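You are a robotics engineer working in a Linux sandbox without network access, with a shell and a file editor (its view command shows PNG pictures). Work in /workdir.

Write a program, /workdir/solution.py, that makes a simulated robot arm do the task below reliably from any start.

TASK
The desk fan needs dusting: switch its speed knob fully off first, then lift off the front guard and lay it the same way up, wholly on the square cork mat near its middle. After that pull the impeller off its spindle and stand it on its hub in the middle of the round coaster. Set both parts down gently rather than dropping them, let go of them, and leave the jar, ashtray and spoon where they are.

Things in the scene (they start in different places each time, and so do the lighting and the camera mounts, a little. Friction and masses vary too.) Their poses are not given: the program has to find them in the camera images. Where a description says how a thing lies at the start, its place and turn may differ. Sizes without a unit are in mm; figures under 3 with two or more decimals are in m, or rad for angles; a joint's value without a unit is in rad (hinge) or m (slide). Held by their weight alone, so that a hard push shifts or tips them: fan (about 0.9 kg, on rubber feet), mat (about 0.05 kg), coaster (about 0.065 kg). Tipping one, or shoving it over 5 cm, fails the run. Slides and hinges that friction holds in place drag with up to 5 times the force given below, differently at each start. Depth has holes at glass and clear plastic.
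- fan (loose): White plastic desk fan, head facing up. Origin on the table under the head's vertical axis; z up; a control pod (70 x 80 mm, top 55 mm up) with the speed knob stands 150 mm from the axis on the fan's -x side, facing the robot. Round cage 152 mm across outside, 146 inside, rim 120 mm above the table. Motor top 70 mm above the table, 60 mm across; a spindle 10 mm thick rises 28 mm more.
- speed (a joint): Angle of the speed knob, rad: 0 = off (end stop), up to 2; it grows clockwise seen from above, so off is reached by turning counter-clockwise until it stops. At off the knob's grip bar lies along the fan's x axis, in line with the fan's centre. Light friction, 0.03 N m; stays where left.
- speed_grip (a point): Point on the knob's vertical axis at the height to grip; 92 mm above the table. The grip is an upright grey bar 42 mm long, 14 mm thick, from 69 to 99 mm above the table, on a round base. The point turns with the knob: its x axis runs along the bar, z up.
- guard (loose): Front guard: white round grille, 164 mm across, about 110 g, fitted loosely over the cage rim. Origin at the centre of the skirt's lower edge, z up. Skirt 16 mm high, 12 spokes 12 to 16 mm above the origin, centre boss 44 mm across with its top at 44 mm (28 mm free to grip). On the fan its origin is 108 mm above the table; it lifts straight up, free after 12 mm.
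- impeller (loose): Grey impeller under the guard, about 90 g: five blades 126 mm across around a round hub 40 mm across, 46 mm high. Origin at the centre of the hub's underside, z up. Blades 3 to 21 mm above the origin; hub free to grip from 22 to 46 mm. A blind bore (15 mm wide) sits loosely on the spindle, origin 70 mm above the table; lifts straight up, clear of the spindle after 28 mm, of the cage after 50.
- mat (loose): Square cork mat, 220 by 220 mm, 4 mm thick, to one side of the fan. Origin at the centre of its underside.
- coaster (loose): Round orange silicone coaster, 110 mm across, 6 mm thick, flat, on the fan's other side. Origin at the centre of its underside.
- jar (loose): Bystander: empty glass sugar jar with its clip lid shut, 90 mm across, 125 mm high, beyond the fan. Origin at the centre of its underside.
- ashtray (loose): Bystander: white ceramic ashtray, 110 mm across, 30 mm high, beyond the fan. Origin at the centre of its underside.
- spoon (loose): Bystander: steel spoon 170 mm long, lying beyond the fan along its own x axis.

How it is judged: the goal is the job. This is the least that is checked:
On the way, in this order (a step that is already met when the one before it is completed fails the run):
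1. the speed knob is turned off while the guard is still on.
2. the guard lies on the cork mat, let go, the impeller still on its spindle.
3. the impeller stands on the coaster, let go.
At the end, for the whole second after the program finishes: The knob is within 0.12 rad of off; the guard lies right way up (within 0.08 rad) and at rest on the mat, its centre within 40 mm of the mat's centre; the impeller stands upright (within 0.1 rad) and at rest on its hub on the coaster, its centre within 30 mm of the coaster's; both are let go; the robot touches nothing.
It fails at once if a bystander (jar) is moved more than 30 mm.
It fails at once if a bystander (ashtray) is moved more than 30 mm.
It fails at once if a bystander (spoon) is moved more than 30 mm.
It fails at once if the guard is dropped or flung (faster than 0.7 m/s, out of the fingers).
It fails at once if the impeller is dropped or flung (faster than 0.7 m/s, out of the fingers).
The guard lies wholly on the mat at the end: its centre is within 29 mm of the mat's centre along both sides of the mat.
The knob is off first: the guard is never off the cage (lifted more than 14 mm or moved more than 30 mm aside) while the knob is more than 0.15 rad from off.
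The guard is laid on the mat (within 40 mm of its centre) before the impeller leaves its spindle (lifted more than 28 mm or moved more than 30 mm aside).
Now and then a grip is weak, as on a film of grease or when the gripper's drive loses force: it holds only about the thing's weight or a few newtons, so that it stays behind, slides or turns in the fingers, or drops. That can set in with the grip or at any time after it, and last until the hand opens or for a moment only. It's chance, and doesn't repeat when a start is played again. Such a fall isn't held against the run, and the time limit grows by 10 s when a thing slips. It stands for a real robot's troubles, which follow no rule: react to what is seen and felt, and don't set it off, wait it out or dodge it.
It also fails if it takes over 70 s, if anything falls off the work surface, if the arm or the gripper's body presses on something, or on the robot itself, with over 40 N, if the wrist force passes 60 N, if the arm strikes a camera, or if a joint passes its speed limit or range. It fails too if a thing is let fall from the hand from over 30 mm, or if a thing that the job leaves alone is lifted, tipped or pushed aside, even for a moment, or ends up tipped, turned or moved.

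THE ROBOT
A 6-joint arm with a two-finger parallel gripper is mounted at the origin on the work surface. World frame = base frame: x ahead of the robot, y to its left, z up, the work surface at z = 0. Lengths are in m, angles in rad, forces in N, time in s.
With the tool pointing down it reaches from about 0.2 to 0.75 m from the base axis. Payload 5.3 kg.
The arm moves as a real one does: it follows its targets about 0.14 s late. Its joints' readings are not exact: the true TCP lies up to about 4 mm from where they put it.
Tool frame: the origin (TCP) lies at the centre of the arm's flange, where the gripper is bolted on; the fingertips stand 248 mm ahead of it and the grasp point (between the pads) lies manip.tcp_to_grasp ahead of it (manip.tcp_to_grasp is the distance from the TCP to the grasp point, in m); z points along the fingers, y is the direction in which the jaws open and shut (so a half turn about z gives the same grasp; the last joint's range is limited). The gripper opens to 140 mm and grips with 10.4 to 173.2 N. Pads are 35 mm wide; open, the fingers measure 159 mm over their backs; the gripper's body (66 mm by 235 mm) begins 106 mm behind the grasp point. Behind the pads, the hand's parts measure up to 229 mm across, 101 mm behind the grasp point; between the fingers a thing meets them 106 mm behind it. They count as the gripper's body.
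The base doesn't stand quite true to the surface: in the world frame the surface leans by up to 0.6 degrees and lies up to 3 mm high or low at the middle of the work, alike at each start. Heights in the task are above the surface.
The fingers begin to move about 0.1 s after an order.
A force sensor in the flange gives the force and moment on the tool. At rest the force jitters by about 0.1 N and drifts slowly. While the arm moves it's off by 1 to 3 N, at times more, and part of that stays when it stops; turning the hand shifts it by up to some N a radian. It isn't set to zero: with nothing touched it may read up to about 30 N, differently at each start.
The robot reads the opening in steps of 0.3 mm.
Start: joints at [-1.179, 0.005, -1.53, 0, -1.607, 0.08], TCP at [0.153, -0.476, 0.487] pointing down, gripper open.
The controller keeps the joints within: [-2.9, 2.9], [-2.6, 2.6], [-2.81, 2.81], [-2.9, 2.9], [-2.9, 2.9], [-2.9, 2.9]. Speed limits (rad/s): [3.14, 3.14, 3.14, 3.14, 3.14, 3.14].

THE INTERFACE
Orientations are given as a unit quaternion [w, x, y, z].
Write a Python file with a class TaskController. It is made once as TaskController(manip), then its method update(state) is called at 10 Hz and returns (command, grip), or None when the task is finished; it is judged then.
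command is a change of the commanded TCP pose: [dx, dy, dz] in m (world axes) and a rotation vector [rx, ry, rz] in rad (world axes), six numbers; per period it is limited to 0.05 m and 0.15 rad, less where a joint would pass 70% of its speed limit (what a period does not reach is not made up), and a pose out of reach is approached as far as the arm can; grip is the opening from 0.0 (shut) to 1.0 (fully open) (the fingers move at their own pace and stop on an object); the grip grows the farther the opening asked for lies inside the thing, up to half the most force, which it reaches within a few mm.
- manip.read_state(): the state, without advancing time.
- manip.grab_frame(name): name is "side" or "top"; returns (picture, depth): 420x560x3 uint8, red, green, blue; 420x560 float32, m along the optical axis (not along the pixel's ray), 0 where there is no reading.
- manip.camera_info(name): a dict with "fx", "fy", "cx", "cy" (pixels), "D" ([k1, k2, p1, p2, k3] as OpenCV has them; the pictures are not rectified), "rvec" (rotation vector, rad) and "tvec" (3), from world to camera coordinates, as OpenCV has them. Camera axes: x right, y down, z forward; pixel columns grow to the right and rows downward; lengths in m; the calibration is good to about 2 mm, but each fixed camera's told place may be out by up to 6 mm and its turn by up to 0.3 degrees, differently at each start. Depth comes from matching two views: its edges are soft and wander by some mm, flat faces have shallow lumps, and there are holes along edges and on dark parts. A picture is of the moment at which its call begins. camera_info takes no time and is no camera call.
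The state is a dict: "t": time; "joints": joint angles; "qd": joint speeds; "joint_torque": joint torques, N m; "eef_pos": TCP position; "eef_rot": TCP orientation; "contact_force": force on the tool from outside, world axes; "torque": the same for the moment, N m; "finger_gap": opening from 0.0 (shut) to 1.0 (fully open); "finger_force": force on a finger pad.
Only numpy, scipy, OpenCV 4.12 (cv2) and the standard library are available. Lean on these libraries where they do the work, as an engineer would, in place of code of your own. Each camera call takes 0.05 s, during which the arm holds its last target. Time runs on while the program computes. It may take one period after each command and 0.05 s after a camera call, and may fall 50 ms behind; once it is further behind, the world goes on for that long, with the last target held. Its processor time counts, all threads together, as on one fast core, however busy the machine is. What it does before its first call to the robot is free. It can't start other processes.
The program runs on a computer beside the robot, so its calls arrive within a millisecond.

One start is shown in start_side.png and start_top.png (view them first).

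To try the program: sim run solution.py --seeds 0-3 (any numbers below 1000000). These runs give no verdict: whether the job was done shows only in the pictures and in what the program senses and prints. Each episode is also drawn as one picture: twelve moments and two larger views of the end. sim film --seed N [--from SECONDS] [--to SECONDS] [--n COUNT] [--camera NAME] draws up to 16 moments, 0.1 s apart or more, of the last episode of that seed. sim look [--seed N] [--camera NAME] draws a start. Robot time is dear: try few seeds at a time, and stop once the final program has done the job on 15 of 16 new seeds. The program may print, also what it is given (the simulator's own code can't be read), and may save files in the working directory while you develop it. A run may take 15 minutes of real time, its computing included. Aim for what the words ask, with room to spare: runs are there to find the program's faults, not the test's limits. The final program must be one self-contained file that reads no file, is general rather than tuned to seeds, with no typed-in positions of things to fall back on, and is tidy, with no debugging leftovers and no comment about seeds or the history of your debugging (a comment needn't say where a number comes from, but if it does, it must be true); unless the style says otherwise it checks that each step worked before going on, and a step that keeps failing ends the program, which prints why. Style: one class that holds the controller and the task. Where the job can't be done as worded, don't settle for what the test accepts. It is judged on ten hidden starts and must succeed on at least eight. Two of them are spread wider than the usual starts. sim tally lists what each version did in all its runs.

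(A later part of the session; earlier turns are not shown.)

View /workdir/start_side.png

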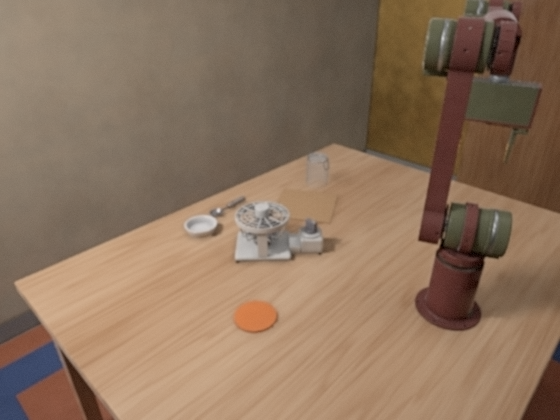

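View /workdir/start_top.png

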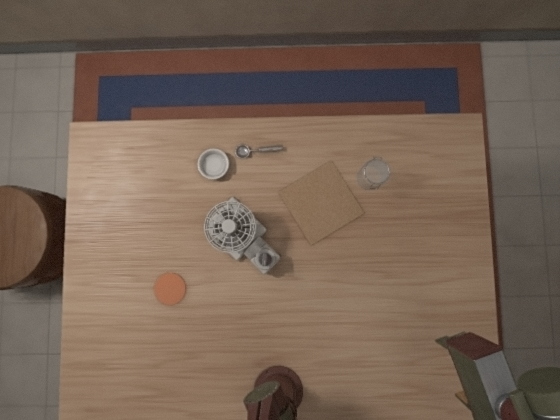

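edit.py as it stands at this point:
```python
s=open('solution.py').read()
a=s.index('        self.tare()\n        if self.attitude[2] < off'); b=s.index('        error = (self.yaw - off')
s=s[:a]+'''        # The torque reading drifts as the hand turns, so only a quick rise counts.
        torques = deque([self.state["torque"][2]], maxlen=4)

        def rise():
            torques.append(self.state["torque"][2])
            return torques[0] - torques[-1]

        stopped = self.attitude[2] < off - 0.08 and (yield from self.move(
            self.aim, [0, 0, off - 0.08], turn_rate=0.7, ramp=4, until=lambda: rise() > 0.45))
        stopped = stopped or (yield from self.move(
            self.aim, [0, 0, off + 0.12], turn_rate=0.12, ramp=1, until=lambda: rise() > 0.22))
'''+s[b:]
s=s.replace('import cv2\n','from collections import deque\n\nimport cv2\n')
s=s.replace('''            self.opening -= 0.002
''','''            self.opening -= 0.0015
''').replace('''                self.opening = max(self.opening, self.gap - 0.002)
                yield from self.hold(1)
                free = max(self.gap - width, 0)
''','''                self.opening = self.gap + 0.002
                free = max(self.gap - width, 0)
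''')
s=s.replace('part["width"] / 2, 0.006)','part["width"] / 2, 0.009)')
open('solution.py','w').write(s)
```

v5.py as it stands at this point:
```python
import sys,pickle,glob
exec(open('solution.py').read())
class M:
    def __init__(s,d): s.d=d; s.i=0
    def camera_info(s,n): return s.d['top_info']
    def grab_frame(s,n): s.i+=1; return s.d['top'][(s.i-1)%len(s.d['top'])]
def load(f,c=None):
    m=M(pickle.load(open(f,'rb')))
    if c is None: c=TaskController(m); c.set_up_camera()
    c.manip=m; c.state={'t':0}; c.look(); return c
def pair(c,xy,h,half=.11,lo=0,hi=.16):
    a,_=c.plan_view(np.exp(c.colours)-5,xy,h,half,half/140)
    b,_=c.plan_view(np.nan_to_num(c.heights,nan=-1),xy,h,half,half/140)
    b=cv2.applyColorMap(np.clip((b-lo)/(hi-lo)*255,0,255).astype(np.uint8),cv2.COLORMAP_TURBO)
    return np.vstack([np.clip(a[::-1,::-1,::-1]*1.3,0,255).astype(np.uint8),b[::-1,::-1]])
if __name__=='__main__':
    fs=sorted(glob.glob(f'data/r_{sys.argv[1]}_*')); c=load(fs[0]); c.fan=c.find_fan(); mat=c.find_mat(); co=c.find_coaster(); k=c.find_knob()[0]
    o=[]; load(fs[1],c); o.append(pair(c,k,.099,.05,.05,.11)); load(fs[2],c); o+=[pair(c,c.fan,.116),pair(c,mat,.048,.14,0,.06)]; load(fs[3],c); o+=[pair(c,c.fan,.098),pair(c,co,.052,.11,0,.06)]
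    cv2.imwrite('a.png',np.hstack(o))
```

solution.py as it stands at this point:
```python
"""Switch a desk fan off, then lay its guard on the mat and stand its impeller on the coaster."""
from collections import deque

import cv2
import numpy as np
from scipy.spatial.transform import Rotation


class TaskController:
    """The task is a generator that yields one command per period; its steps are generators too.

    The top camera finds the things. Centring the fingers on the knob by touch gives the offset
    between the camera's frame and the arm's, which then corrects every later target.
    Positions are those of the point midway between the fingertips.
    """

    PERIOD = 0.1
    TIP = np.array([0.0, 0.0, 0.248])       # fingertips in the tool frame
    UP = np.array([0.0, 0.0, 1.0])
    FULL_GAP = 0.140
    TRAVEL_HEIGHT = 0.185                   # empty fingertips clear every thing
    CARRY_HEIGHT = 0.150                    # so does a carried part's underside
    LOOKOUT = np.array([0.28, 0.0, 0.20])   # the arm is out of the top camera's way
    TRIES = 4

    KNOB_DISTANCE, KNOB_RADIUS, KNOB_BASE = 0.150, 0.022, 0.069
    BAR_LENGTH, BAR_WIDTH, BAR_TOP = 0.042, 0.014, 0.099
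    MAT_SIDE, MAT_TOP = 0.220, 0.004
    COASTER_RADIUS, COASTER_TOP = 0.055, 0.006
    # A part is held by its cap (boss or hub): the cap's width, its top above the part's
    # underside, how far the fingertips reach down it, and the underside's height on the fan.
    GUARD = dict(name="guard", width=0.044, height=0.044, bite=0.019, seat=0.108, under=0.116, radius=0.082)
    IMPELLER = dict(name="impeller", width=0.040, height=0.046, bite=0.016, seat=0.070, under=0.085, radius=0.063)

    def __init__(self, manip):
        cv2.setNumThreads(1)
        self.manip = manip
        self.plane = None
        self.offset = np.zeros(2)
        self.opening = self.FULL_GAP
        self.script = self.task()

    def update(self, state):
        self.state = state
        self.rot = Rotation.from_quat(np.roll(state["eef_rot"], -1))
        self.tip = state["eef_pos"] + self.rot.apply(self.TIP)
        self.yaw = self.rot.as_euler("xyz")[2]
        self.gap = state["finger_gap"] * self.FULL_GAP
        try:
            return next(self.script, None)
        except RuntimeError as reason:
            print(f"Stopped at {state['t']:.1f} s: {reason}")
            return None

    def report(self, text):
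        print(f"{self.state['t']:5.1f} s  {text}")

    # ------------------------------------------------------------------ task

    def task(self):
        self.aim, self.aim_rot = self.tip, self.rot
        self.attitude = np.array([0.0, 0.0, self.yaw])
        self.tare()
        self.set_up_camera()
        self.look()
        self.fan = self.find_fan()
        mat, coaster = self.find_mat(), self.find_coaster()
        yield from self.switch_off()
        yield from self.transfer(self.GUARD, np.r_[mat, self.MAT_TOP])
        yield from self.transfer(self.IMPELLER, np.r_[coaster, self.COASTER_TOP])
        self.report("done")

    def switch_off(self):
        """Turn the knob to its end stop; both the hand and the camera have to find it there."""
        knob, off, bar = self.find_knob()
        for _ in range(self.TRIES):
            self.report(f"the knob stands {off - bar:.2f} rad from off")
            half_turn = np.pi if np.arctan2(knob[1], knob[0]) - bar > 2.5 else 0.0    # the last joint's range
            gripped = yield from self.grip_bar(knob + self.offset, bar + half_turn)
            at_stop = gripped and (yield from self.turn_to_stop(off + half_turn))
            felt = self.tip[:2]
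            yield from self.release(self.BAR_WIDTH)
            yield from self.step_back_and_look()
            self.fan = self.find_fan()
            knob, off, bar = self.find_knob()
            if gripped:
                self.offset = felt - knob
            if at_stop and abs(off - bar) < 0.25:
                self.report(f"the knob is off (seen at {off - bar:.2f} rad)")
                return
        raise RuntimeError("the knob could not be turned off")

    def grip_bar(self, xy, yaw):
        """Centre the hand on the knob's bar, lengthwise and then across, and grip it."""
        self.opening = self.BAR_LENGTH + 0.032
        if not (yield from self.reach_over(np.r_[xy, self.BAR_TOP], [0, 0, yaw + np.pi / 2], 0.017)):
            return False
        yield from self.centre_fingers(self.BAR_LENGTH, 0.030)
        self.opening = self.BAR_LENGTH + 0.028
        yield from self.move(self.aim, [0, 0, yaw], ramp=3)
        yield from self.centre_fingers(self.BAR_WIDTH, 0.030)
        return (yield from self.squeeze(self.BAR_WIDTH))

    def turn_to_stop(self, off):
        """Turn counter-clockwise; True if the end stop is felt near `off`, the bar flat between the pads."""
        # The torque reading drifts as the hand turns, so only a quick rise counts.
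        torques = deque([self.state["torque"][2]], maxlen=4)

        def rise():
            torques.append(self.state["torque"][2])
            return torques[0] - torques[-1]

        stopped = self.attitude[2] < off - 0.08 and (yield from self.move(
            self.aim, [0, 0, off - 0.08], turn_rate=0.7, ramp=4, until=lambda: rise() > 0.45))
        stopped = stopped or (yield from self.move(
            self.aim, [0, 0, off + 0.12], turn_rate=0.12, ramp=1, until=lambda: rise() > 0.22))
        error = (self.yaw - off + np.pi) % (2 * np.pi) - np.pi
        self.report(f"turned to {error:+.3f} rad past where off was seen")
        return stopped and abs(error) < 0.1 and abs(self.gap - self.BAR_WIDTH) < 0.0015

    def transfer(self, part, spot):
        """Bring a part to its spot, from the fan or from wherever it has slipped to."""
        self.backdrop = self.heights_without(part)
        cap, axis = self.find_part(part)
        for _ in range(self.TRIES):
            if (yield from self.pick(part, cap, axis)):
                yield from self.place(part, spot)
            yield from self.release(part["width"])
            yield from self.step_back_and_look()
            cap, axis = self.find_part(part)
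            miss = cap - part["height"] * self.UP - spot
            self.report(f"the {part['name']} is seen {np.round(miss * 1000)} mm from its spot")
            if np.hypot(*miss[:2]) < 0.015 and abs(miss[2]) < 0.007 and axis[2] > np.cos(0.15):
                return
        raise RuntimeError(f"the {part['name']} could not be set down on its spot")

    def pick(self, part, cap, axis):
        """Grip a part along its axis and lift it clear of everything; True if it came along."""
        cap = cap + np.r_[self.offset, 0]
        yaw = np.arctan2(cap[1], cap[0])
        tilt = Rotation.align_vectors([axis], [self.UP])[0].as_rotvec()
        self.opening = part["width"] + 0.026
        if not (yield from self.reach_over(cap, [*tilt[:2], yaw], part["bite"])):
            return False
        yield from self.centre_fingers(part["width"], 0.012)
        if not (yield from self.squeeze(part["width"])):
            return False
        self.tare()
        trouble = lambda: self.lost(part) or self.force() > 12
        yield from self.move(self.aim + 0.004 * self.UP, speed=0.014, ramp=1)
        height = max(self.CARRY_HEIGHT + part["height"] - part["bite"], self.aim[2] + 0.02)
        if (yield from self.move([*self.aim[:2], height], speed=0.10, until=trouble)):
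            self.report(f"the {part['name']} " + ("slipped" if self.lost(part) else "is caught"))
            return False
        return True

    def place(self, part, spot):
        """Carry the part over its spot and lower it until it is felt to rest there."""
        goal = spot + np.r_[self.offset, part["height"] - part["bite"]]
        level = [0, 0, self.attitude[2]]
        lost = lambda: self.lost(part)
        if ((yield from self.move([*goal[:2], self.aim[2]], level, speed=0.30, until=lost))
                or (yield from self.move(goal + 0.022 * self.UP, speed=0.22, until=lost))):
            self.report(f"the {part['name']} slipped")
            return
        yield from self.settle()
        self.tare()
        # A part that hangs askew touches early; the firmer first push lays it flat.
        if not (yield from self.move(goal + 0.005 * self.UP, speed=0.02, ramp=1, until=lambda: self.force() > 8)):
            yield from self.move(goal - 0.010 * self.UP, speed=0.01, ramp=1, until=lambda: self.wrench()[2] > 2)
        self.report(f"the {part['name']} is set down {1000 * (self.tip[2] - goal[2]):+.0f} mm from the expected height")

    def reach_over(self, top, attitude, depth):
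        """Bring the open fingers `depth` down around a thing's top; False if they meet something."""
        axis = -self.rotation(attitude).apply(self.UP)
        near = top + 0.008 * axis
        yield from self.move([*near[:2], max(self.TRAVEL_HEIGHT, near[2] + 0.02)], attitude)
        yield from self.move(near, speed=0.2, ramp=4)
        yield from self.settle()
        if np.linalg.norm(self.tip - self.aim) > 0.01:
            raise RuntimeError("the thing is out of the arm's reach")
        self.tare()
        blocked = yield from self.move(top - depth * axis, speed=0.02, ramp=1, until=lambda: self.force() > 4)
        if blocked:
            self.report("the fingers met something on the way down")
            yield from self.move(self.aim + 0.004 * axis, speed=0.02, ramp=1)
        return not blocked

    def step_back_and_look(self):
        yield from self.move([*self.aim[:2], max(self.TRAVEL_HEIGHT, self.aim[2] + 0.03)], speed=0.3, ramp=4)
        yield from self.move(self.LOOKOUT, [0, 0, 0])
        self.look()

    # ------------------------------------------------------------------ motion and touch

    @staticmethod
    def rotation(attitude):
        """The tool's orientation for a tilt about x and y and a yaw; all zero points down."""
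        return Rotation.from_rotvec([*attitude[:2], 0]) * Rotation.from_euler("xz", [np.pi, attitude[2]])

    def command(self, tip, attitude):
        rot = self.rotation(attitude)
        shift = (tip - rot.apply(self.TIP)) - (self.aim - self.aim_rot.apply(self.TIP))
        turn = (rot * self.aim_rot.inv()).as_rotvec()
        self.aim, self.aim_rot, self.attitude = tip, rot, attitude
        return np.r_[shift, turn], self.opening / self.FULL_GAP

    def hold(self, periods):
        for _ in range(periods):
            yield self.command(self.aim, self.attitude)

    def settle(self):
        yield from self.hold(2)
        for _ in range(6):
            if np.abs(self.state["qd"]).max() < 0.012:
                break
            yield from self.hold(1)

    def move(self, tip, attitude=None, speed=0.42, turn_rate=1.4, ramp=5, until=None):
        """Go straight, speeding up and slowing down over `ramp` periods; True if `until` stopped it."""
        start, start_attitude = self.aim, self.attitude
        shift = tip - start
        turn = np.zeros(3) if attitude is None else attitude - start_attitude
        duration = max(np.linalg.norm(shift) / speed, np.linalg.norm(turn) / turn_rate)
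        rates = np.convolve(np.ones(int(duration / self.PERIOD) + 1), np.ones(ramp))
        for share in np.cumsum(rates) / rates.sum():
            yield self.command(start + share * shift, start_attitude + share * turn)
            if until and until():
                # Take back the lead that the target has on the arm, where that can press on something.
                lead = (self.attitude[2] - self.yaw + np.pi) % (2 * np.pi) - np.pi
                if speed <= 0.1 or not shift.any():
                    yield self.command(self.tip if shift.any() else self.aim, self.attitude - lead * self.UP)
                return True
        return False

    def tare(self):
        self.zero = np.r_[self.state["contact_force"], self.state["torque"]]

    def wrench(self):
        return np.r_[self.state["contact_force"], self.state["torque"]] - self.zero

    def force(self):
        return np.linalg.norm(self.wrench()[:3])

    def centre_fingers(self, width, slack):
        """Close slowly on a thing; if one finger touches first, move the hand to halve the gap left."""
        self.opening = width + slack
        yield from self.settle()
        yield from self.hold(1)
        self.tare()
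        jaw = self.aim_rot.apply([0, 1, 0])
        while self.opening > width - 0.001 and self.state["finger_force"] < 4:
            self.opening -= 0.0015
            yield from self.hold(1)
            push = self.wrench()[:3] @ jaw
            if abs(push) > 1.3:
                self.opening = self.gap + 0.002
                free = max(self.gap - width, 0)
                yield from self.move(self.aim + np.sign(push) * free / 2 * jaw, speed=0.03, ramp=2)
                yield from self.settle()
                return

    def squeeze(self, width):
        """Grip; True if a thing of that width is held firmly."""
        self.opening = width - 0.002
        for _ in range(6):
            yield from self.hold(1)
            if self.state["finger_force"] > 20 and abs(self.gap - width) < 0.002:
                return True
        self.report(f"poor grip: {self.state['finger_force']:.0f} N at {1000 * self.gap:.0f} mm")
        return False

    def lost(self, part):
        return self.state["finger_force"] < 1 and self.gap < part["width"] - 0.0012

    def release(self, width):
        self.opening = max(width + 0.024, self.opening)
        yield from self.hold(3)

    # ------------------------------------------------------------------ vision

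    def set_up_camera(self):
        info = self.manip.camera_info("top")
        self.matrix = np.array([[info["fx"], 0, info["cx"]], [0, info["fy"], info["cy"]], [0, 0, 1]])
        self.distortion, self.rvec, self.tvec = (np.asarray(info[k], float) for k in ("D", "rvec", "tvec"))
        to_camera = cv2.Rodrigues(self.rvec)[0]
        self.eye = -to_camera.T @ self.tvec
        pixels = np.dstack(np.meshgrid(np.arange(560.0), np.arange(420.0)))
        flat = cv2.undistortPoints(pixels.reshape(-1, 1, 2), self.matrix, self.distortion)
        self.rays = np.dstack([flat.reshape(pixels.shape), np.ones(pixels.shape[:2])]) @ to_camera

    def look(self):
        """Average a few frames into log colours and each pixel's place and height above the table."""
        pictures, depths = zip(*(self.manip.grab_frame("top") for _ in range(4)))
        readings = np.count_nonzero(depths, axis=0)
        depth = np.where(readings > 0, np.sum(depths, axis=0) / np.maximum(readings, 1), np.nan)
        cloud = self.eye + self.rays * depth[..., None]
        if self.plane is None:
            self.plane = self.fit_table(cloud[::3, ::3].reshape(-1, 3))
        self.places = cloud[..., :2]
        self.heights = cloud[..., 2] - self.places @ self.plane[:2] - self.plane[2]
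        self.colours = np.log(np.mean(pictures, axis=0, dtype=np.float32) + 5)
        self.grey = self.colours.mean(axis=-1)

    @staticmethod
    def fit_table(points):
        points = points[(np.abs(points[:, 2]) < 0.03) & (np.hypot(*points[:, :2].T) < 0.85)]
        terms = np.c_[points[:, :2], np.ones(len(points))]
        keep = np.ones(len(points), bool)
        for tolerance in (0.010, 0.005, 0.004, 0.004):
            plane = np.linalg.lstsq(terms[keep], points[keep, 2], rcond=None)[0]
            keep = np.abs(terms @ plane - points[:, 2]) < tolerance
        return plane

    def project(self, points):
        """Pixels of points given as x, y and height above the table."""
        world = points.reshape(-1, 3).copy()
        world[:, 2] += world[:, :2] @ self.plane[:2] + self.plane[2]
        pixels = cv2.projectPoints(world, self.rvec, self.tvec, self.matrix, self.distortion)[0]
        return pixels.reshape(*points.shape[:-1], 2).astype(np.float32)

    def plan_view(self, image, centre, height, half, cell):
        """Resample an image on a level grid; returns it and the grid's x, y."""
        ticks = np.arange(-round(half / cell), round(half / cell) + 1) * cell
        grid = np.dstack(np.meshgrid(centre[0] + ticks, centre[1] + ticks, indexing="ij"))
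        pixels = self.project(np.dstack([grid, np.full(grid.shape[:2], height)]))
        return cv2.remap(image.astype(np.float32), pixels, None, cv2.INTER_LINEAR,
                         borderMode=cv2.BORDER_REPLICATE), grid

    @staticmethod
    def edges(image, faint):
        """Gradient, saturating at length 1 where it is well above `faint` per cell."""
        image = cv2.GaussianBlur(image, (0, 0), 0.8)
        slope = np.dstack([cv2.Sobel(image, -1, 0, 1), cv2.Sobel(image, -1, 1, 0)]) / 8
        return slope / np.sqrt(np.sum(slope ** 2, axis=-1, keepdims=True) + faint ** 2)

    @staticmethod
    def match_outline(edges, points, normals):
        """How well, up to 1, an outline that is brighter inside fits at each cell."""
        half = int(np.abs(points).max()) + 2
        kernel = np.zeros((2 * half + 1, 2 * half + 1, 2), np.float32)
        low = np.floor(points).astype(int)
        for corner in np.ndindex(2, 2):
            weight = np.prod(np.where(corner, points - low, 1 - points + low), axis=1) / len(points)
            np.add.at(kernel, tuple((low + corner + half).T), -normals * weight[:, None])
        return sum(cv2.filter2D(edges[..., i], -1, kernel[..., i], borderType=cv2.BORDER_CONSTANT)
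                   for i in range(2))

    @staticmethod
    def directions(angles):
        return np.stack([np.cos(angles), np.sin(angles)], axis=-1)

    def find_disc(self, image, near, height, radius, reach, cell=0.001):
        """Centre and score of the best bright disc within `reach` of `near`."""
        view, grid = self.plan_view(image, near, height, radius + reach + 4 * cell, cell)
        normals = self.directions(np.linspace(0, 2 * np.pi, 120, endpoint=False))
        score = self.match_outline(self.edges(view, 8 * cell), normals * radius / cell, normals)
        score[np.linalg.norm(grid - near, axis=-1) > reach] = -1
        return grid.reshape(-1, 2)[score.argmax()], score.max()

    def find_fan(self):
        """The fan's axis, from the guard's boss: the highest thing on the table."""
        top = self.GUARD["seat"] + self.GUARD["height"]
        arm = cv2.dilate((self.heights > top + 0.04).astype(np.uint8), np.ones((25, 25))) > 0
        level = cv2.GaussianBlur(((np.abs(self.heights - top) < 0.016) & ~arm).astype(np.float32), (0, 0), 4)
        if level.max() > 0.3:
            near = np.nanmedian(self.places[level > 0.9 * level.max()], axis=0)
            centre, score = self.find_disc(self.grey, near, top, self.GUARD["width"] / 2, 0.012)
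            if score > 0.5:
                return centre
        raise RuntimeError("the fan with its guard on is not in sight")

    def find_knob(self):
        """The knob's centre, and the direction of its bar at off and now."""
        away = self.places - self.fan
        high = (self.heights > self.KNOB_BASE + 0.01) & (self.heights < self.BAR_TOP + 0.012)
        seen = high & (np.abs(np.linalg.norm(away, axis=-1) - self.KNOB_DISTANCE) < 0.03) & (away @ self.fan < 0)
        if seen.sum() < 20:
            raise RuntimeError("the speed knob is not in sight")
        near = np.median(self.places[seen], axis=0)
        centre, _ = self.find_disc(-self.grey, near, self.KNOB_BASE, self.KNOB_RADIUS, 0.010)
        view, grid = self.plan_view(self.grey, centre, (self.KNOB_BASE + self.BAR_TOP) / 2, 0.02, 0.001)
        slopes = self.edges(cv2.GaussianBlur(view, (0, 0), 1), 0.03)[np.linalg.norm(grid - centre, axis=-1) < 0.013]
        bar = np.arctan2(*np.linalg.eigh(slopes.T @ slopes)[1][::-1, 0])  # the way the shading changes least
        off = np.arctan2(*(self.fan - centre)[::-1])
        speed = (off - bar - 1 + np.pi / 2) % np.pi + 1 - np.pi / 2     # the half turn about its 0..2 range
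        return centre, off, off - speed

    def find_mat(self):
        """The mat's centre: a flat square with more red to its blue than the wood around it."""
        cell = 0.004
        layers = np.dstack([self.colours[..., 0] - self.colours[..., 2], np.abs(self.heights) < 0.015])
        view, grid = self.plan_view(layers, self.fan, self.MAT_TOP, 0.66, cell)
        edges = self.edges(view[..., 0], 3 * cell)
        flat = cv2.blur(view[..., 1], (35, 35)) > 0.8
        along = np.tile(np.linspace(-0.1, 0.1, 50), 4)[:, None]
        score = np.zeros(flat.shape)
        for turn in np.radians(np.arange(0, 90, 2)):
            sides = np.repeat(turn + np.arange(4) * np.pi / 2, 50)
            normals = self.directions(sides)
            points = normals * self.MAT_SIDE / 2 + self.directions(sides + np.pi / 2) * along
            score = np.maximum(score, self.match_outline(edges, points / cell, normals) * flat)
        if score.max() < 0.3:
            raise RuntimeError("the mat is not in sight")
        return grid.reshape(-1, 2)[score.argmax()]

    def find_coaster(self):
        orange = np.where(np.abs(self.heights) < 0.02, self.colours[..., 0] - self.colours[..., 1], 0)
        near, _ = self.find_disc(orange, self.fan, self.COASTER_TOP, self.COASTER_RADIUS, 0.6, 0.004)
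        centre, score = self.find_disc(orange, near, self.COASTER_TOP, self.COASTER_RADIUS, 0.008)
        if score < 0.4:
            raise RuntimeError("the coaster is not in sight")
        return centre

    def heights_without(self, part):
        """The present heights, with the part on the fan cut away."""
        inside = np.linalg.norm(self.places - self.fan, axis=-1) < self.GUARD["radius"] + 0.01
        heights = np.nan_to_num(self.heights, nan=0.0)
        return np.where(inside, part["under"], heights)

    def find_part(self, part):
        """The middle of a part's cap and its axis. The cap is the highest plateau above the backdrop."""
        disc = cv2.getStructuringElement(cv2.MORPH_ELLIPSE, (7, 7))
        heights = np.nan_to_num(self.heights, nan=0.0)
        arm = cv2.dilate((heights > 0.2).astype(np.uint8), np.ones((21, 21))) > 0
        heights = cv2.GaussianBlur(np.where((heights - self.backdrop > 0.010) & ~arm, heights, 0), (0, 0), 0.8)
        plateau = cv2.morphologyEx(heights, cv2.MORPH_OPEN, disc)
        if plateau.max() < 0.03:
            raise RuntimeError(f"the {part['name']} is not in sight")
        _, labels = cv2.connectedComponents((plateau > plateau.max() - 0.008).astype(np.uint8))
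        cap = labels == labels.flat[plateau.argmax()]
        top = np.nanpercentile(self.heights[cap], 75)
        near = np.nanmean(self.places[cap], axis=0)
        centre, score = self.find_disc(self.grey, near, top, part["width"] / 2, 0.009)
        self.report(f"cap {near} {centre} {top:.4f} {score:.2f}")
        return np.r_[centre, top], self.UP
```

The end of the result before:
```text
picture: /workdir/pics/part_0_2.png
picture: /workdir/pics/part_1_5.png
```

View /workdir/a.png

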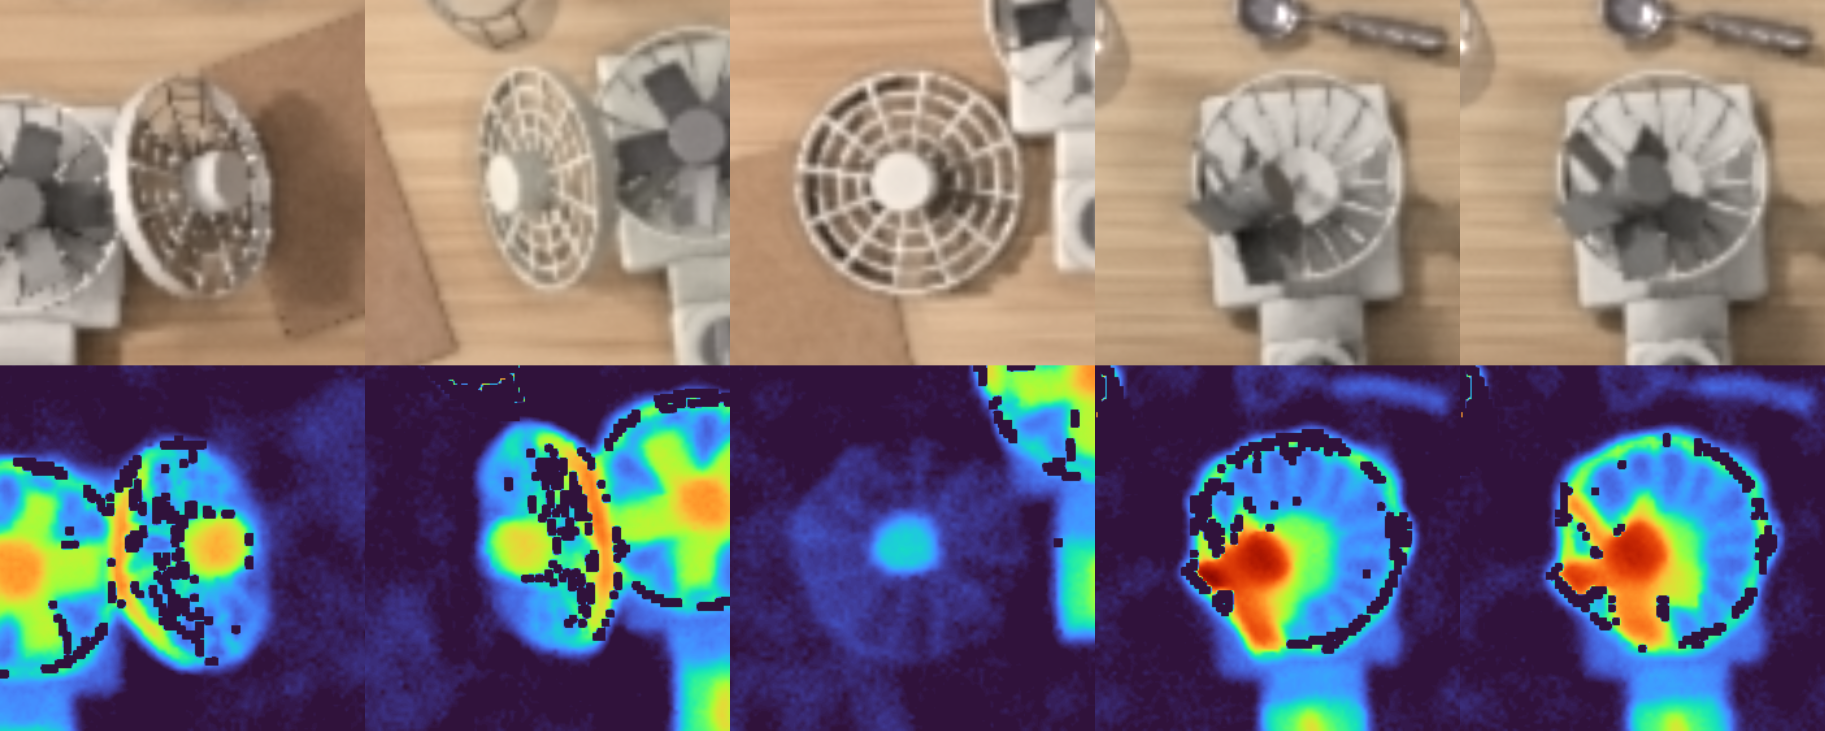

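```bash
cd /workdir; cat > edit.py <<'E'
s=open('solution.py').read()
a=s.index('    def find_part(self, part):')
s=s[:a]+'''    def find_part(self, part):
        """The middle of a part's cap and its axis. The cap is the highest plateau above the backdrop."""
        heights = np.nan_to_num(self.heights, nan=0.0)
        arm = cv2.dilate((heights > 0.2).astype(np.uint8), np.ones((21, 21))) > 0
        risen = (heights - self.backdrop > 0.010) & ~arm
        plateau = cv2.morphologyEx(cv2.GaussianBlur(heights * risen, (0, 0), 0.8), cv2.MORPH_OPEN,
                                   cv2.getStructuringElement(cv2.MORPH_ELLIPSE, (7, 7)))
        if plateau.max() < 0.03:
            raise RuntimeError(f"the {part['name']} is not in sight")
        _, labels = cv2.connectedComponents((plateau > plateau.max() - 0.008).astype(np.uint8))
        points = np.dstack([self.places, heights])
        top = risen & (labels == labels.flat[plateau.argmax()])
        cap = np.r_[self.places[top].mean(axis=0), np.percentile(heights[top], 75)]
        body = points[risen & (np.linalg.norm(points - cap, axis=-1) < part["radius"] + 0.03)]
        fitted, axis = self.fit_part(part, body, cap)
        self.dbg=(fitted,axis)
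        if axis[2] < np.cos(0.2):
            return fitted, axis
        centre, _ = self.find_disc(self.grey, cap[:2], cap[2], part["width"] / 2, 0.009)
        return np.r_[centre, cap[2]], self.UP

    def fit_part(self, part, points, cap):
        """Fit a round cap on a wider round slab (the grille or the blades) to the points."""
        def axis_of(pose):
            return Rotation.from_rotvec([*pose[3:], 0]).apply(self.UP)

        def distances(pose):
            axis = axis_of(pose)
            along = (points - pose[:3]) @ axis
            r = np.linalg.norm(points - pose[:3] - np.outer(along, axis), axis=1)
            z = along + part["height"]
            low, high = part["slab"]
            radius = part["width"] / 2
            return np.minimum.reduce([
                np.hypot(np.maximum(r - radius, 0), along),
                np.hypot(r - radius, z - np.clip(z, high, part["height"])),
                np.hypot(r - np.clip(r, radius, part["radius"]), z - np.clip(z, low, high))])

        tilts = [np.zeros(2), *0.7 * self.directions(np.arange(6) * np.pi / 3)]
        fits = [least_squares(distances, np.r_[cap, tilt], loss="cauchy", f_scale=0.003,
                              x_scale=[1, 1, 1, 20, 20], max_nfev=20) for tilt in tilts]
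        pose = min(fits, key=lambda fit: fit.cost).x
        return pose[:3], axis_of(pose)
'''
s=s.replace('from scipy.spatial','from scipy.optimize import least_squares\nfrom scipy.spatial')
s=s.replace('under=0.116,','under=0.116, slab=(0.0, 0.016),').replace('under=0.085,','under=0.085, slab=(0.003, 0.021),')
open('solution.py','w').write(s)
E
python3 edit.py; mkdir -p keep; for t in 355930 134172 130325 144425 005311; do for f in data/r_${t}_*; do cp $f keep/A_$(basename $f); done; done
cat > v7.py <<'E'
from v5 import *
import time
np.set_printoptions(precision=3,suppress=True)
def show(pre,ref,cur,pn):
    c=load(f'{pre}_0.pkl'); c.fan=c.find_fan(); part=getattr(c,pn); c.report=print
    load(f'{pre}_{ref}.pkl',c); c.backdrop=c.heights_without(part); load(f'{pre}_{cur}.pkl',c)
    t=time.process_time(); r=c.find_part(part); cap,ax=c.dbg; print(pre,cur,pn,r[0],cap,ax,'tilt %.2f'%np.arccos(ax[2]),'%.2fs'%(time.process_time()-t))
    u=np.cross(ax,[1,0,0]);u/=np.linalg.norm(u);v=np.cross(ax,u); a=np.linspace(0,6.283,60)[:,None]
    o=c.project(cap[None])[0].astype(int)-36; S=5
    im=np.clip((np.exp(c.colours)[o[1]:o[1]+72,o[0]:o[0]+72,::-1])*1.3,0,255).astype(np.uint8); im=cv2.resize(im,None,fx=S,fy=S,interpolation=cv2.INTER_CUBIC)
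    for rad,dz,col in((part['width']/2,0,(0,0,255)),(part['radius'],part['slab'][1]-part['height'],(0,255,0))):
        P=cap+ax*dz+rad*(np.cos(a)*u+np.sin(a)*v); cv2.polylines(im,[((c.project(P)-o+.5)*S).astype(np.int32)],True,col,1)
    return im
def sheet(L):
    o=[show(*x) for x in L]
    while len(o)%5: o.append(o[0]*0)
    cv2.imwrite('a.png',np.vstack([np.hstack(o[i:i+5]) for i in range(0,len(o),5)]))
G,I='GUARD','IMPELLER'; k='keep/A_r_'
L0=[(k+'355930',1,2,G),(k+'134172',1,2,G),(k+'130325',1,2,G),(k+'144425',2,3,I),(k+'144425',2,5,I),
 (k+'355930',1,1,G),(k+'130325',1,3,G),(k+'130325',3,3,I),(k+'130325',3,4,I),(k+'144425',2,2,I),
 (k+'005311',1,1,G),(k+'005311',1,2,G),(k+'005311',2,2,I),(k+'005311',2,3,I),(k+'144425',2,4,I)]
if __name__=='__main__': sheet(L0)
E
python3 v7.py
```

View /workdir/a.png

```text
keep/A_r_355930 2 GUARD [ 0.607 -0.058  0.076] [ 0.607 -0.058  0.076] [ 0.045 -0.537  0.842] tilt 0.57 0.13s
keep/A_r_134172 2 GUARD [0.601 0.191 0.081] [0.601 0.191 0.081] [-0.181  0.669  0.721] tilt 0.77 0.08s
keep/A_r_130325 2 GUARD [0.462 0.217 0.046] [0.461 0.22  0.045] [-0.019  0.041  0.999] tilt 0.05 0.07s
keep/A_r_144425 3 IMPELLER [0.658 0.051 0.137] [0.658 0.051 0.137] [ 0.263 -0.689  0.675] tilt 0.83 0.07s
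keep/A_r_144425 5 IMPELLER [0.663 0.05  0.139] [0.663 0.05  0.139] [ 0.221 -0.318  0.922] tilt 0.40 0.08s
keep/A_r_355930 1 GUARD [0.58  0.097 0.144] [0.58  0.097 0.144] [-0.496  0.375  0.783] tilt 0.67 0.06s
keep/A_r_130325 3 GUARD [0.367 0.338 0.047] [0.364 0.34  0.046] [-0.01  -0.047  0.999] tilt 0.05 0.06s
keep/A_r_130325 3 IMPELLER [0.59  0.064 0.111] [0.59  0.064 0.111] [ 0.425 -0.277  0.862] tilt 0.53 0.05s
keep/A_r_130325 4 IMPELLER [ 0.593 -0.217  0.051] [ 0.592 -0.22   0.051] [0.011 0.036 0.999] tilt 0.04 0.07s
keep/A_r_144425 2 IMPELLER [0.675 0.035 0.114] [0.675 0.035 0.114] [ 0.295 -0.104  0.95 ] tilt 0.32 0.05s
keep/A_r_005311 1 GUARD [0.633 0.011 0.149] [0.633 0.011 0.149] [ 0.333 -0.043  0.942] tilt 0.34 0.06s
keep/A_r_005311 2 GUARD [0.48  0.263 0.048] [0.479 0.268 0.048] [-0.048  0.019  0.999] tilt 0.05 0.06s
keep/A_r_005311 2 IMPELLER [0.626 0.022 0.113] [0.626 0.022 0.113] [-0.011  0.434  0.901] tilt 0.45 0.06s
keep/A_r_005311 3 IMPELLER [ 0.567 -0.368  0.049] [ 0.565 -0.371  0.049] [-0.048  0.001  0.999] tilt 0.05 0.06s
keep/A_r_144425 4 IMPELLER [0.663 0.045 0.137] [0.663 0.045 0.137] [ 0.281 -0.531  0.8  ] tilt 0.64 0.07s
```

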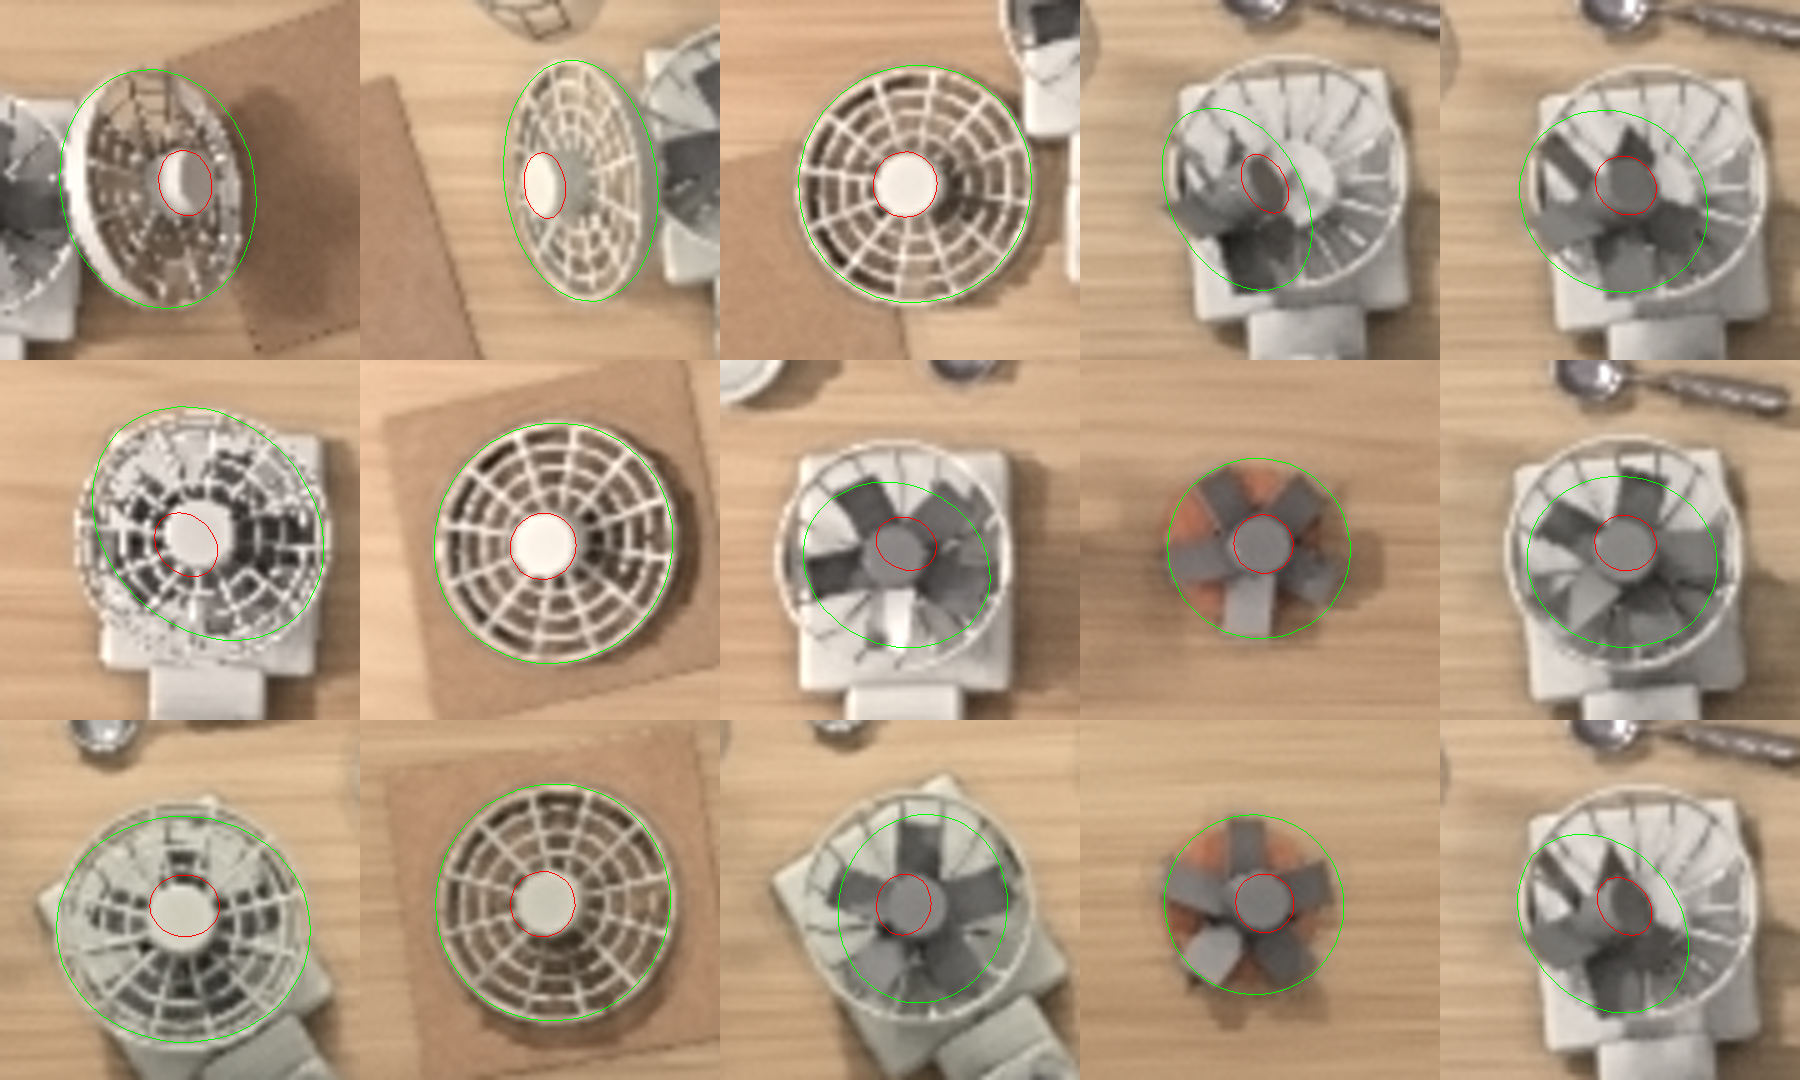

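```bash
cd /workdir; cat > edit.py <<'E'
s=open('solution.py').read()
s=s.replace('r - np.clip(r, radius, part["radius"])','r - np.clip(r, part["solid_from"], part["radius"])')
s=s.replace('slab=(0.0, 0.016),','slab=(0.0, 0.016), solid_from=0.074,').replace('under=0.085, slab=(0.003, 0.021),','under=0.075, slab=(0.003, 0.021), solid_from=0.020,')
s=s.replace('loss="cauchy", f_scale=0.003','loss="arctan", f_scale=0.004')
open('solution.py','w').write(s)
E
python3 edit.py; python3 v7.py
```

View /workdir/a.png

```text
keep/A_r_355930 2 GUARD [ 0.604 -0.066  0.092] [ 0.604 -0.066  0.092] [-0.041 -0.736  0.675] tilt 0.83 0.14s
keep/A_r_134172 2 GUARD [0.601 0.191 0.085] [0.601 0.191 0.085] [-0.182  0.703  0.688] tilt 0.81 0.12s
keep/A_r_130325 2 GUARD [0.462 0.217 0.046] [0.465 0.219 0.044] [0.077 0.006 0.997] tilt 0.08 0.07s
keep/A_r_144425 3 IMPELLER [0.657 0.05  0.138] [0.657 0.05  0.138] [ 0.216 -0.678  0.702] tilt 0.79 0.08s
keep/A_r_144425 5 IMPELLER [0.663 0.05  0.139] [0.663 0.05  0.139] [ 0.254 -0.348  0.903] tilt 0.44 0.09s
keep/A_r_355930 1 GUARD [0.58  0.097 0.144] [0.58  0.097 0.144] [-0.484  0.382  0.787] tilt 0.66 0.07s
keep/A_r_130325 3 GUARD [0.367 0.338 0.047] [0.365 0.342 0.045] [0.012 0.073 0.997] tilt 0.07 0.06s
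keep/A_r_130325 3 IMPELLER [0.583 0.072 0.117] [0.585 0.071 0.115] [0.098 0.036 0.995] tilt 0.10 0.08s
keep/A_r_130325 4 IMPELLER [ 0.593 -0.217  0.051] [ 0.592 -0.22   0.051] [0.012 0.034 0.999] tilt 0.04 0.08s
keep/A_r_144425 2 IMPELLER [0.669 0.035 0.117] [0.67  0.04  0.116] [0.011 0.078 0.997] tilt 0.08 0.07s
keep/A_r_005311 1 GUARD [0.633 0.011 0.149] [0.633 0.011 0.149] [ 0.33  -0.043  0.943] tilt 0.34 0.06s
keep/A_r_005311 2 GUARD [0.48  0.263 0.048] [0.479 0.268 0.047] [-0.018  0.052  0.998] tilt 0.06 0.07s
keep/A_r_005311 2 IMPELLER [0.624 0.012 0.117] [0.627 0.017 0.116] [0.017 0.097 0.995] tilt 0.10 0.06s
keep/A_r_005311 3 IMPELLER [ 0.567 -0.368  0.049] [ 0.566 -0.371  0.049] [-0.032 -0.001  0.999] tilt 0.03 0.07s
keep/A_r_144425 4 IMPELLER [0.663 0.045 0.137] [0.663 0.045 0.137] [ 0.292 -0.547  0.784] tilt 0.67 0.09s
```

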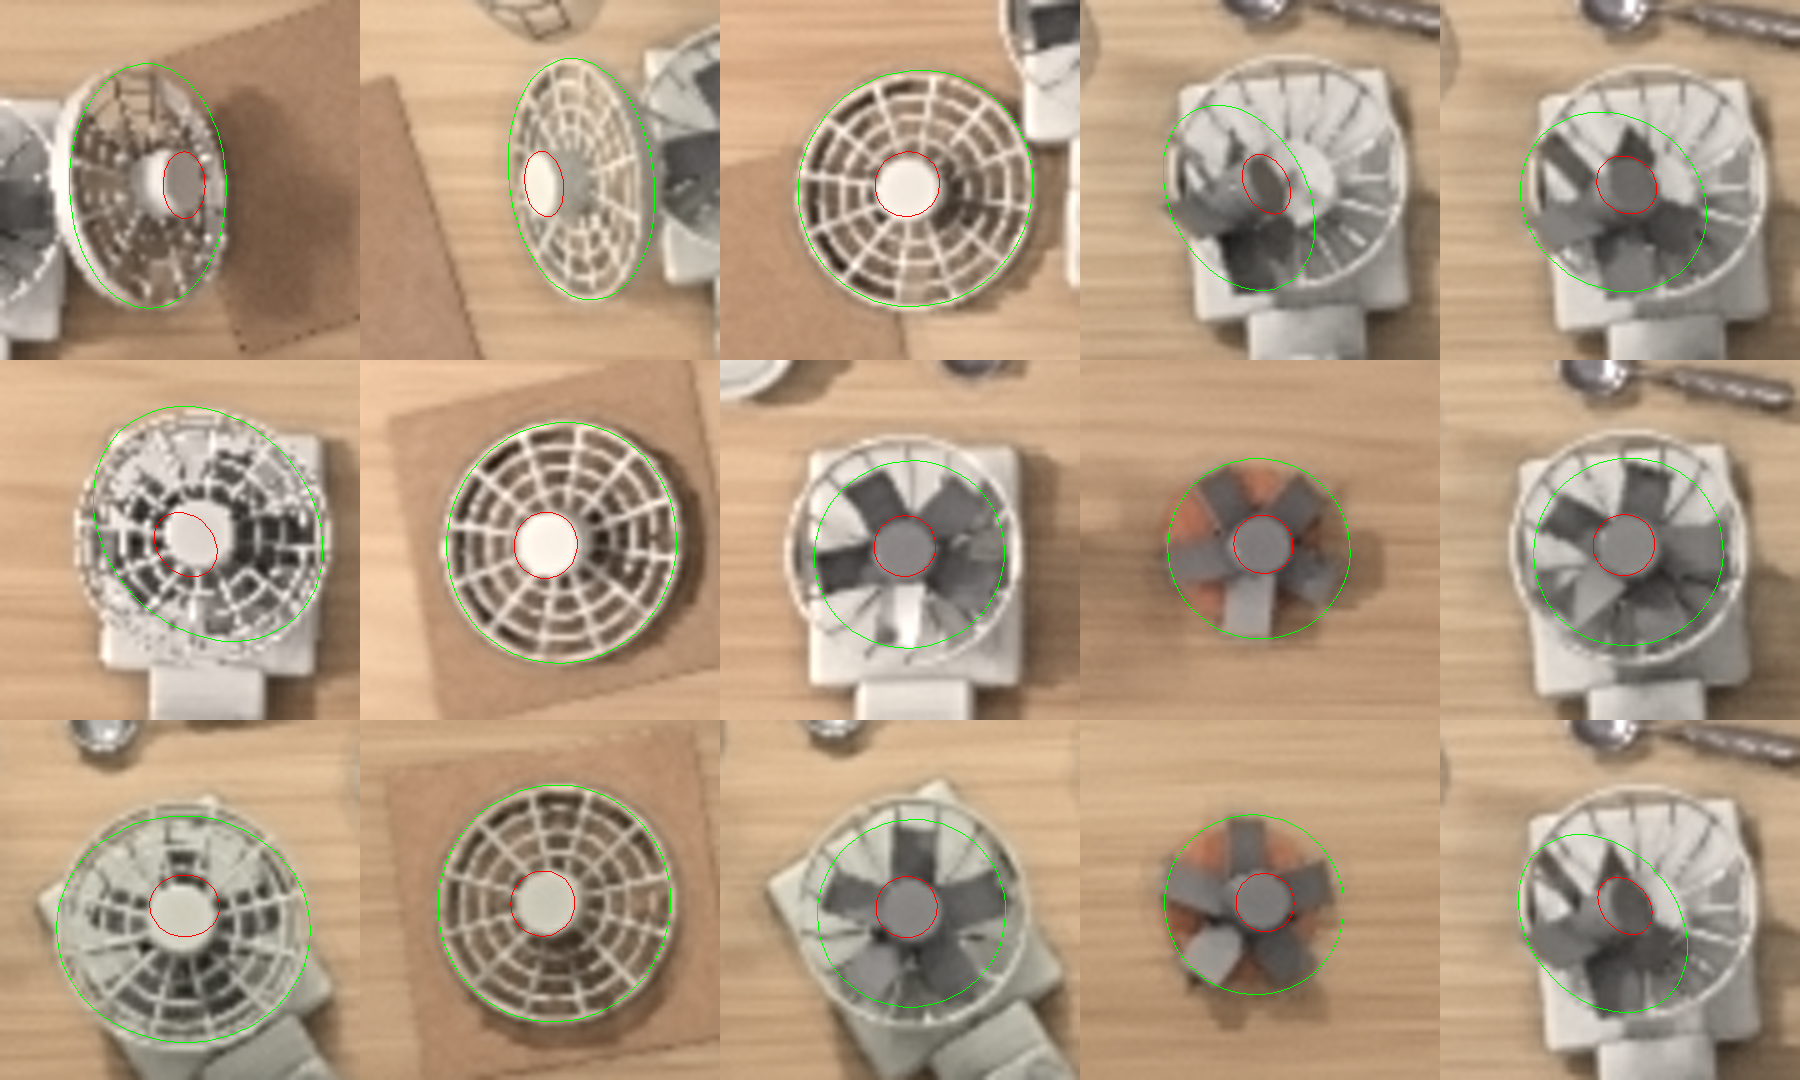

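```bash
cd /workdir; cat > v8.py <<'E'
from v5 import *
np.set_printoptions(precision=3,suppress=True)
from scipy import ndimage
def scores(self,faint,mode):
    cell=.004
    layers = np.dstack([self.colours[..., 0] - self.colours[..., 2], np.abs(self.heights) < 0.015])
    view, grid = self.plan_view(layers, self.fan, self.MAT_TOP, 0.66, cell)
    edges = self.edges(view[..., 0], faint)
    flat = cv2.blur(view[..., 1], (35, 35)) > 0.8
    along=np.linspace(-.1,.1,50)[:,None]; score=np.zeros(flat.shape)
    for turn in np.radians(np.arange(0,90,3)):
        S=[]
        for k in range(4):
            n=self.directions(turn+k*np.pi/2); S.append(self.match_outline(edges,(n*.11+self.directions(turn+(k+1)*np.pi/2)*along)/cell,np.tile(n,(50,1))))
        S=np.array(S); s=S.mean(0) if mode==0 else np.sort(S,0)[:2].mean(0)
        score=np.maximum(score,s*flat)
    b=grid.reshape(-1,2)[score.argmax()]; far=score*(np.linalg.norm(grid-b,axis=-1)>.03)
    return b,score.max(),far.max(),grid.reshape(-1,2)[far.argmax()]
for f in sorted(glob.glob('data/p_*')):
    c=load(f); c.fan=c.find_fan(); co=c.find_coaster()
    d=np.linalg.norm(c.places-co,axis=-1)[c.heights>.015].min()
    print('clear %.3f'%d,*[' %s %.2f %.2f %s |'%scores(c,fa,m) for fa,m in((.012,0),(.012,1))])
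E
python3 v8.py
```

```text
clear 0.157  [ 0.497 -0.28 ] 0.58 0.50 [0.613 0.188] |  [ 0.501 -0.28 ] 0.46 0.36 [0.513 0.212] |
clear 0.245  [ 0.631 -0.185] 0.76 0.54 [ 0.899 -0.073] |  [ 0.631 -0.181] 0.73 0.31 [ 0.679 -0.169] |
clear 0.170  [0.547 0.38 ] 0.82 0.55 [ 0.623 -0.148] |  [0.547 0.38 ] 0.77 0.44 [ 0.623 -0.152] |
clear 0.213  [0.477 0.262] 0.71 0.47 [ 0.889 -0.066] |  [0.477 0.262] 0.61 0.28 [0.365 0.25 ] |
clear 0.143  [0.365 0.339] 0.83 0.51 [0.877 0.055] |  [0.365 0.339] 0.80 0.36 [ 0.533 -0.125] |
clear 0.235  [ 0.621 -0.321] 0.70 0.47 [0.873 0.087] |  [ 0.621 -0.321] 0.66 0.26 [0.561 0.231] |
clear 0.200  [0.513 0.338] 0.75 0.53 [ 0.621 -0.082] |  [0.513 0.338] 0.71 0.35 [ 0.773 -0.066] |
clear 0.279  [ 0.518 -0.376] 0.80 0.48 [0.882 0.052] |  [ 0.518 -0.376] 0.79 0.26 [0.622 0.156] |
clear 0.089  [0.437 0.357] 0.57 0.47 [0.541 0.645] |  [0.437 0.357] 0.47 0.26 [0.453 0.309] |
clear 0.293  [ 0.458 -0.324] 0.52 0.42 [ 0.906 -0.072] |  [ 0.466 -0.324] 0.37 0.31 [ 0.906 -0.072] |
clear 0.088  [0.481 0.367] 0.69 0.51 [0.893 0.107] |  [0.481 0.367] 0.57 0.30 [ 0.629 -0.125] |
clear 0.148  [0.486 0.241] 0.81 0.49 [0.506 0.145] |  [0.49  0.241] 0.75 0.36 [ 0.574 -0.263] |
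clear 0.161  [ 0.491 -0.287] 0.58 0.54 [0.619 0.217] |  [0.523 0.221] 0.44 0.42 [ 0.491 -0.291] |
clear 0.078  [ 0.503 -0.309] 0.54 0.45 [0.895 0.139] |  [ 0.503 -0.309] 0.41 0.39 [0.895 0.147] |
clear 0.193  [0.514 0.331] 0.73 0.56 [ 0.87  -0.081] |  [0.514 0.331] 0.66 0.34 [ 0.87  -0.081] |
clear 0.158  [0.375 0.377] 0.82 0.48 [0.891 0.429] |  [0.375 0.377] 0.77 0.32 [ 0.483 -0.147] |
```

```bash
cd /workdir; cat > v9.py <<'E'
from v5 import *
np.set_printoptions(precision=3,suppress=True)
def scores(self,co):
    cell=.004
    low=np.abs(self.heights)<.013
    layers = np.dstack([self.colours[..., 0] - self.colours[..., 2], np.nan_to_num(self.heights), cv2.erode(low.astype(np.uint8),np.ones((5,5))),self.grey])
    view, grid = self.plan_view(layers, self.fan, self.MAT_TOP, 0.66, cell)
    bare=((view[...,2]>.99)&(np.linalg.norm(grid-co,axis=-1)>.065)).astype(np.float32)
    def mean(x,n): return cv2.blur(x*bare,(n,n))/np.maximum(cv2.blur(bare,(n,n)),1e-3)
    out=[]
    def disc(r):
        k=cv2.getStructuringElement(cv2.MORPH_ELLIPSE,(2*r+1,2*r+1)).astype(np.float32); return k
    inner=np.pad(disc(26),22); outer=disc(48)-np.pad(disc(34),14)
    def avg(x,k): return cv2.filter2D(x*bare,-1,k,borderType=0)/np.maximum(cv2.filter2D(bare,-1,k,borderType=0),1)
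    ok=(cv2.filter2D(bare,-1,inner/inner.sum(),borderType=0)>.75)
    C=(avg(view[...,0],inner)-avg(view[...,0],outer))*ok; H=(avg(view[...,1],inner)-avg(view[...,1],outer))*ok
    edges=self.edges(view[...,0],.012)*bare[...,None]; eg=self.edges(view[...,3],.012)*bare[...,None]
    along = np.tile(np.linspace(-0.1, 0.1, 50), 4)[:, None]; E=np.zeros(ok.shape); G=E.copy()
    for turn in np.radians(np.arange(0, 90, 3)):
        sides = np.repeat(turn + np.arange(4) * np.pi / 2, 50); normals = self.directions(sides)
        points = normals * self.MAT_SIDE / 2 + self.directions(sides + np.pi / 2) * along
        E=np.maximum(E,self.match_outline(edges,points/cell,normals)*ok); G=np.maximum(G,abs(self.match_outline(eg,points/cell,normals))*ok)
    T=E+np.minimum(C/.1,1)*.5+np.minimum(H/.004,1)*.5
    b=grid.reshape(-1,2)[T.argmax()]; d=np.linalg.norm(grid-b,axis=-1)
    print(b,*['%s %.2f/%.2f'%(n,s.flat[T.argmax()],s[d>.12].max()) for n,s in(('E',E),('G',G),('C',C*10),('H',H*1e3),('T',T))],'near %.2f'%T[(d>.02)&(d<.12)].max())
for f in sorted(glob.glob('data/p_*')):
    c=load(f); c.fan=c.find_fan(); co=c.find_coaster(); scores(c,co)
E
python3 v9.py
```

```text
[ 0.497 -0.28 ] E 0.58/0.35 G 0.87/0.49 C 0.31/0.55 H 3.14/1.80 T 1.13/0.49 near 0.84
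[ 0.631 -0.185] E 0.76/0.33 G 0.91/0.50 C 0.47/0.38 H 3.51/1.36 T 1.44/0.47 near 1.08
[0.547 0.38 ] E 0.82/0.29 G 0.97/0.49 C 0.74/0.41 H 4.18/1.36 T 1.69/0.57 near 1.28
[0.477 0.262] E 0.71/0.34 G 0.72/0.56 C 0.64/0.64 H 3.63/1.67 T 1.49/0.56 near 1.14
[0.365 0.339] E 0.83/0.33 G 0.96/0.50 C 0.63/0.62 H 3.12/2.15 T 1.54/0.49 near 1.16
[ 0.621 -0.321] E 0.70/0.27 G 0.42/0.44 C 0.82/0.57 H 4.25/3.02 T 1.61/0.59 near 1.38
[0.513 0.338] E 0.73/0.42 G 0.92/0.51 C 0.56/0.55 H 3.63/1.30 T 1.47/0.61 near 1.14
[ 0.518 -0.376] E 0.80/0.31 G 0.96/0.62 C 0.58/0.44 H 3.31/1.58 T 1.51/0.49 near 1.13
[0.437 0.357] E 0.57/0.33 G 0.93/0.53 C 0.20/0.51 H 3.80/1.54 T 1.15/0.54 near 0.85
[ 0.458 -0.324] E 0.52/0.30 G 0.29/0.52 C 0.50/0.39 H 3.29/1.75 T 1.18/0.51 near 0.96
[0.481 0.367] E 0.69/0.31 G 0.86/0.47 C 0.51/0.75 H 4.52/1.62 T 1.44/0.47 near 1.15
[0.486 0.241] E 0.81/0.32 G 0.98/0.49 C 0.38/0.53 H 4.30/1.69 T 1.50/0.59 near 1.08
[ 0.491 -0.287] E 0.58/0.35 G 0.19/0.56 C 0.60/0.66 H 3.60/1.69 T 1.33/0.47 near 1.22
[ 0.503 -0.309] E 0.54/0.32 G 0.70/0.46 C 0.45/0.76 H 3.78/1.39 T 1.24/0.53 near 0.99
[0.514 0.331] E 0.73/0.33 G 0.72/0.55 C 0.63/0.55 H 4.02/1.39 T 1.54/0.49 near 1.21
[0.375 0.377] E 0.82/0.27 G 0.70/0.49 C 0.87/0.63 H 3.63/1.49 T 1.70/0.50 near 1.25
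```

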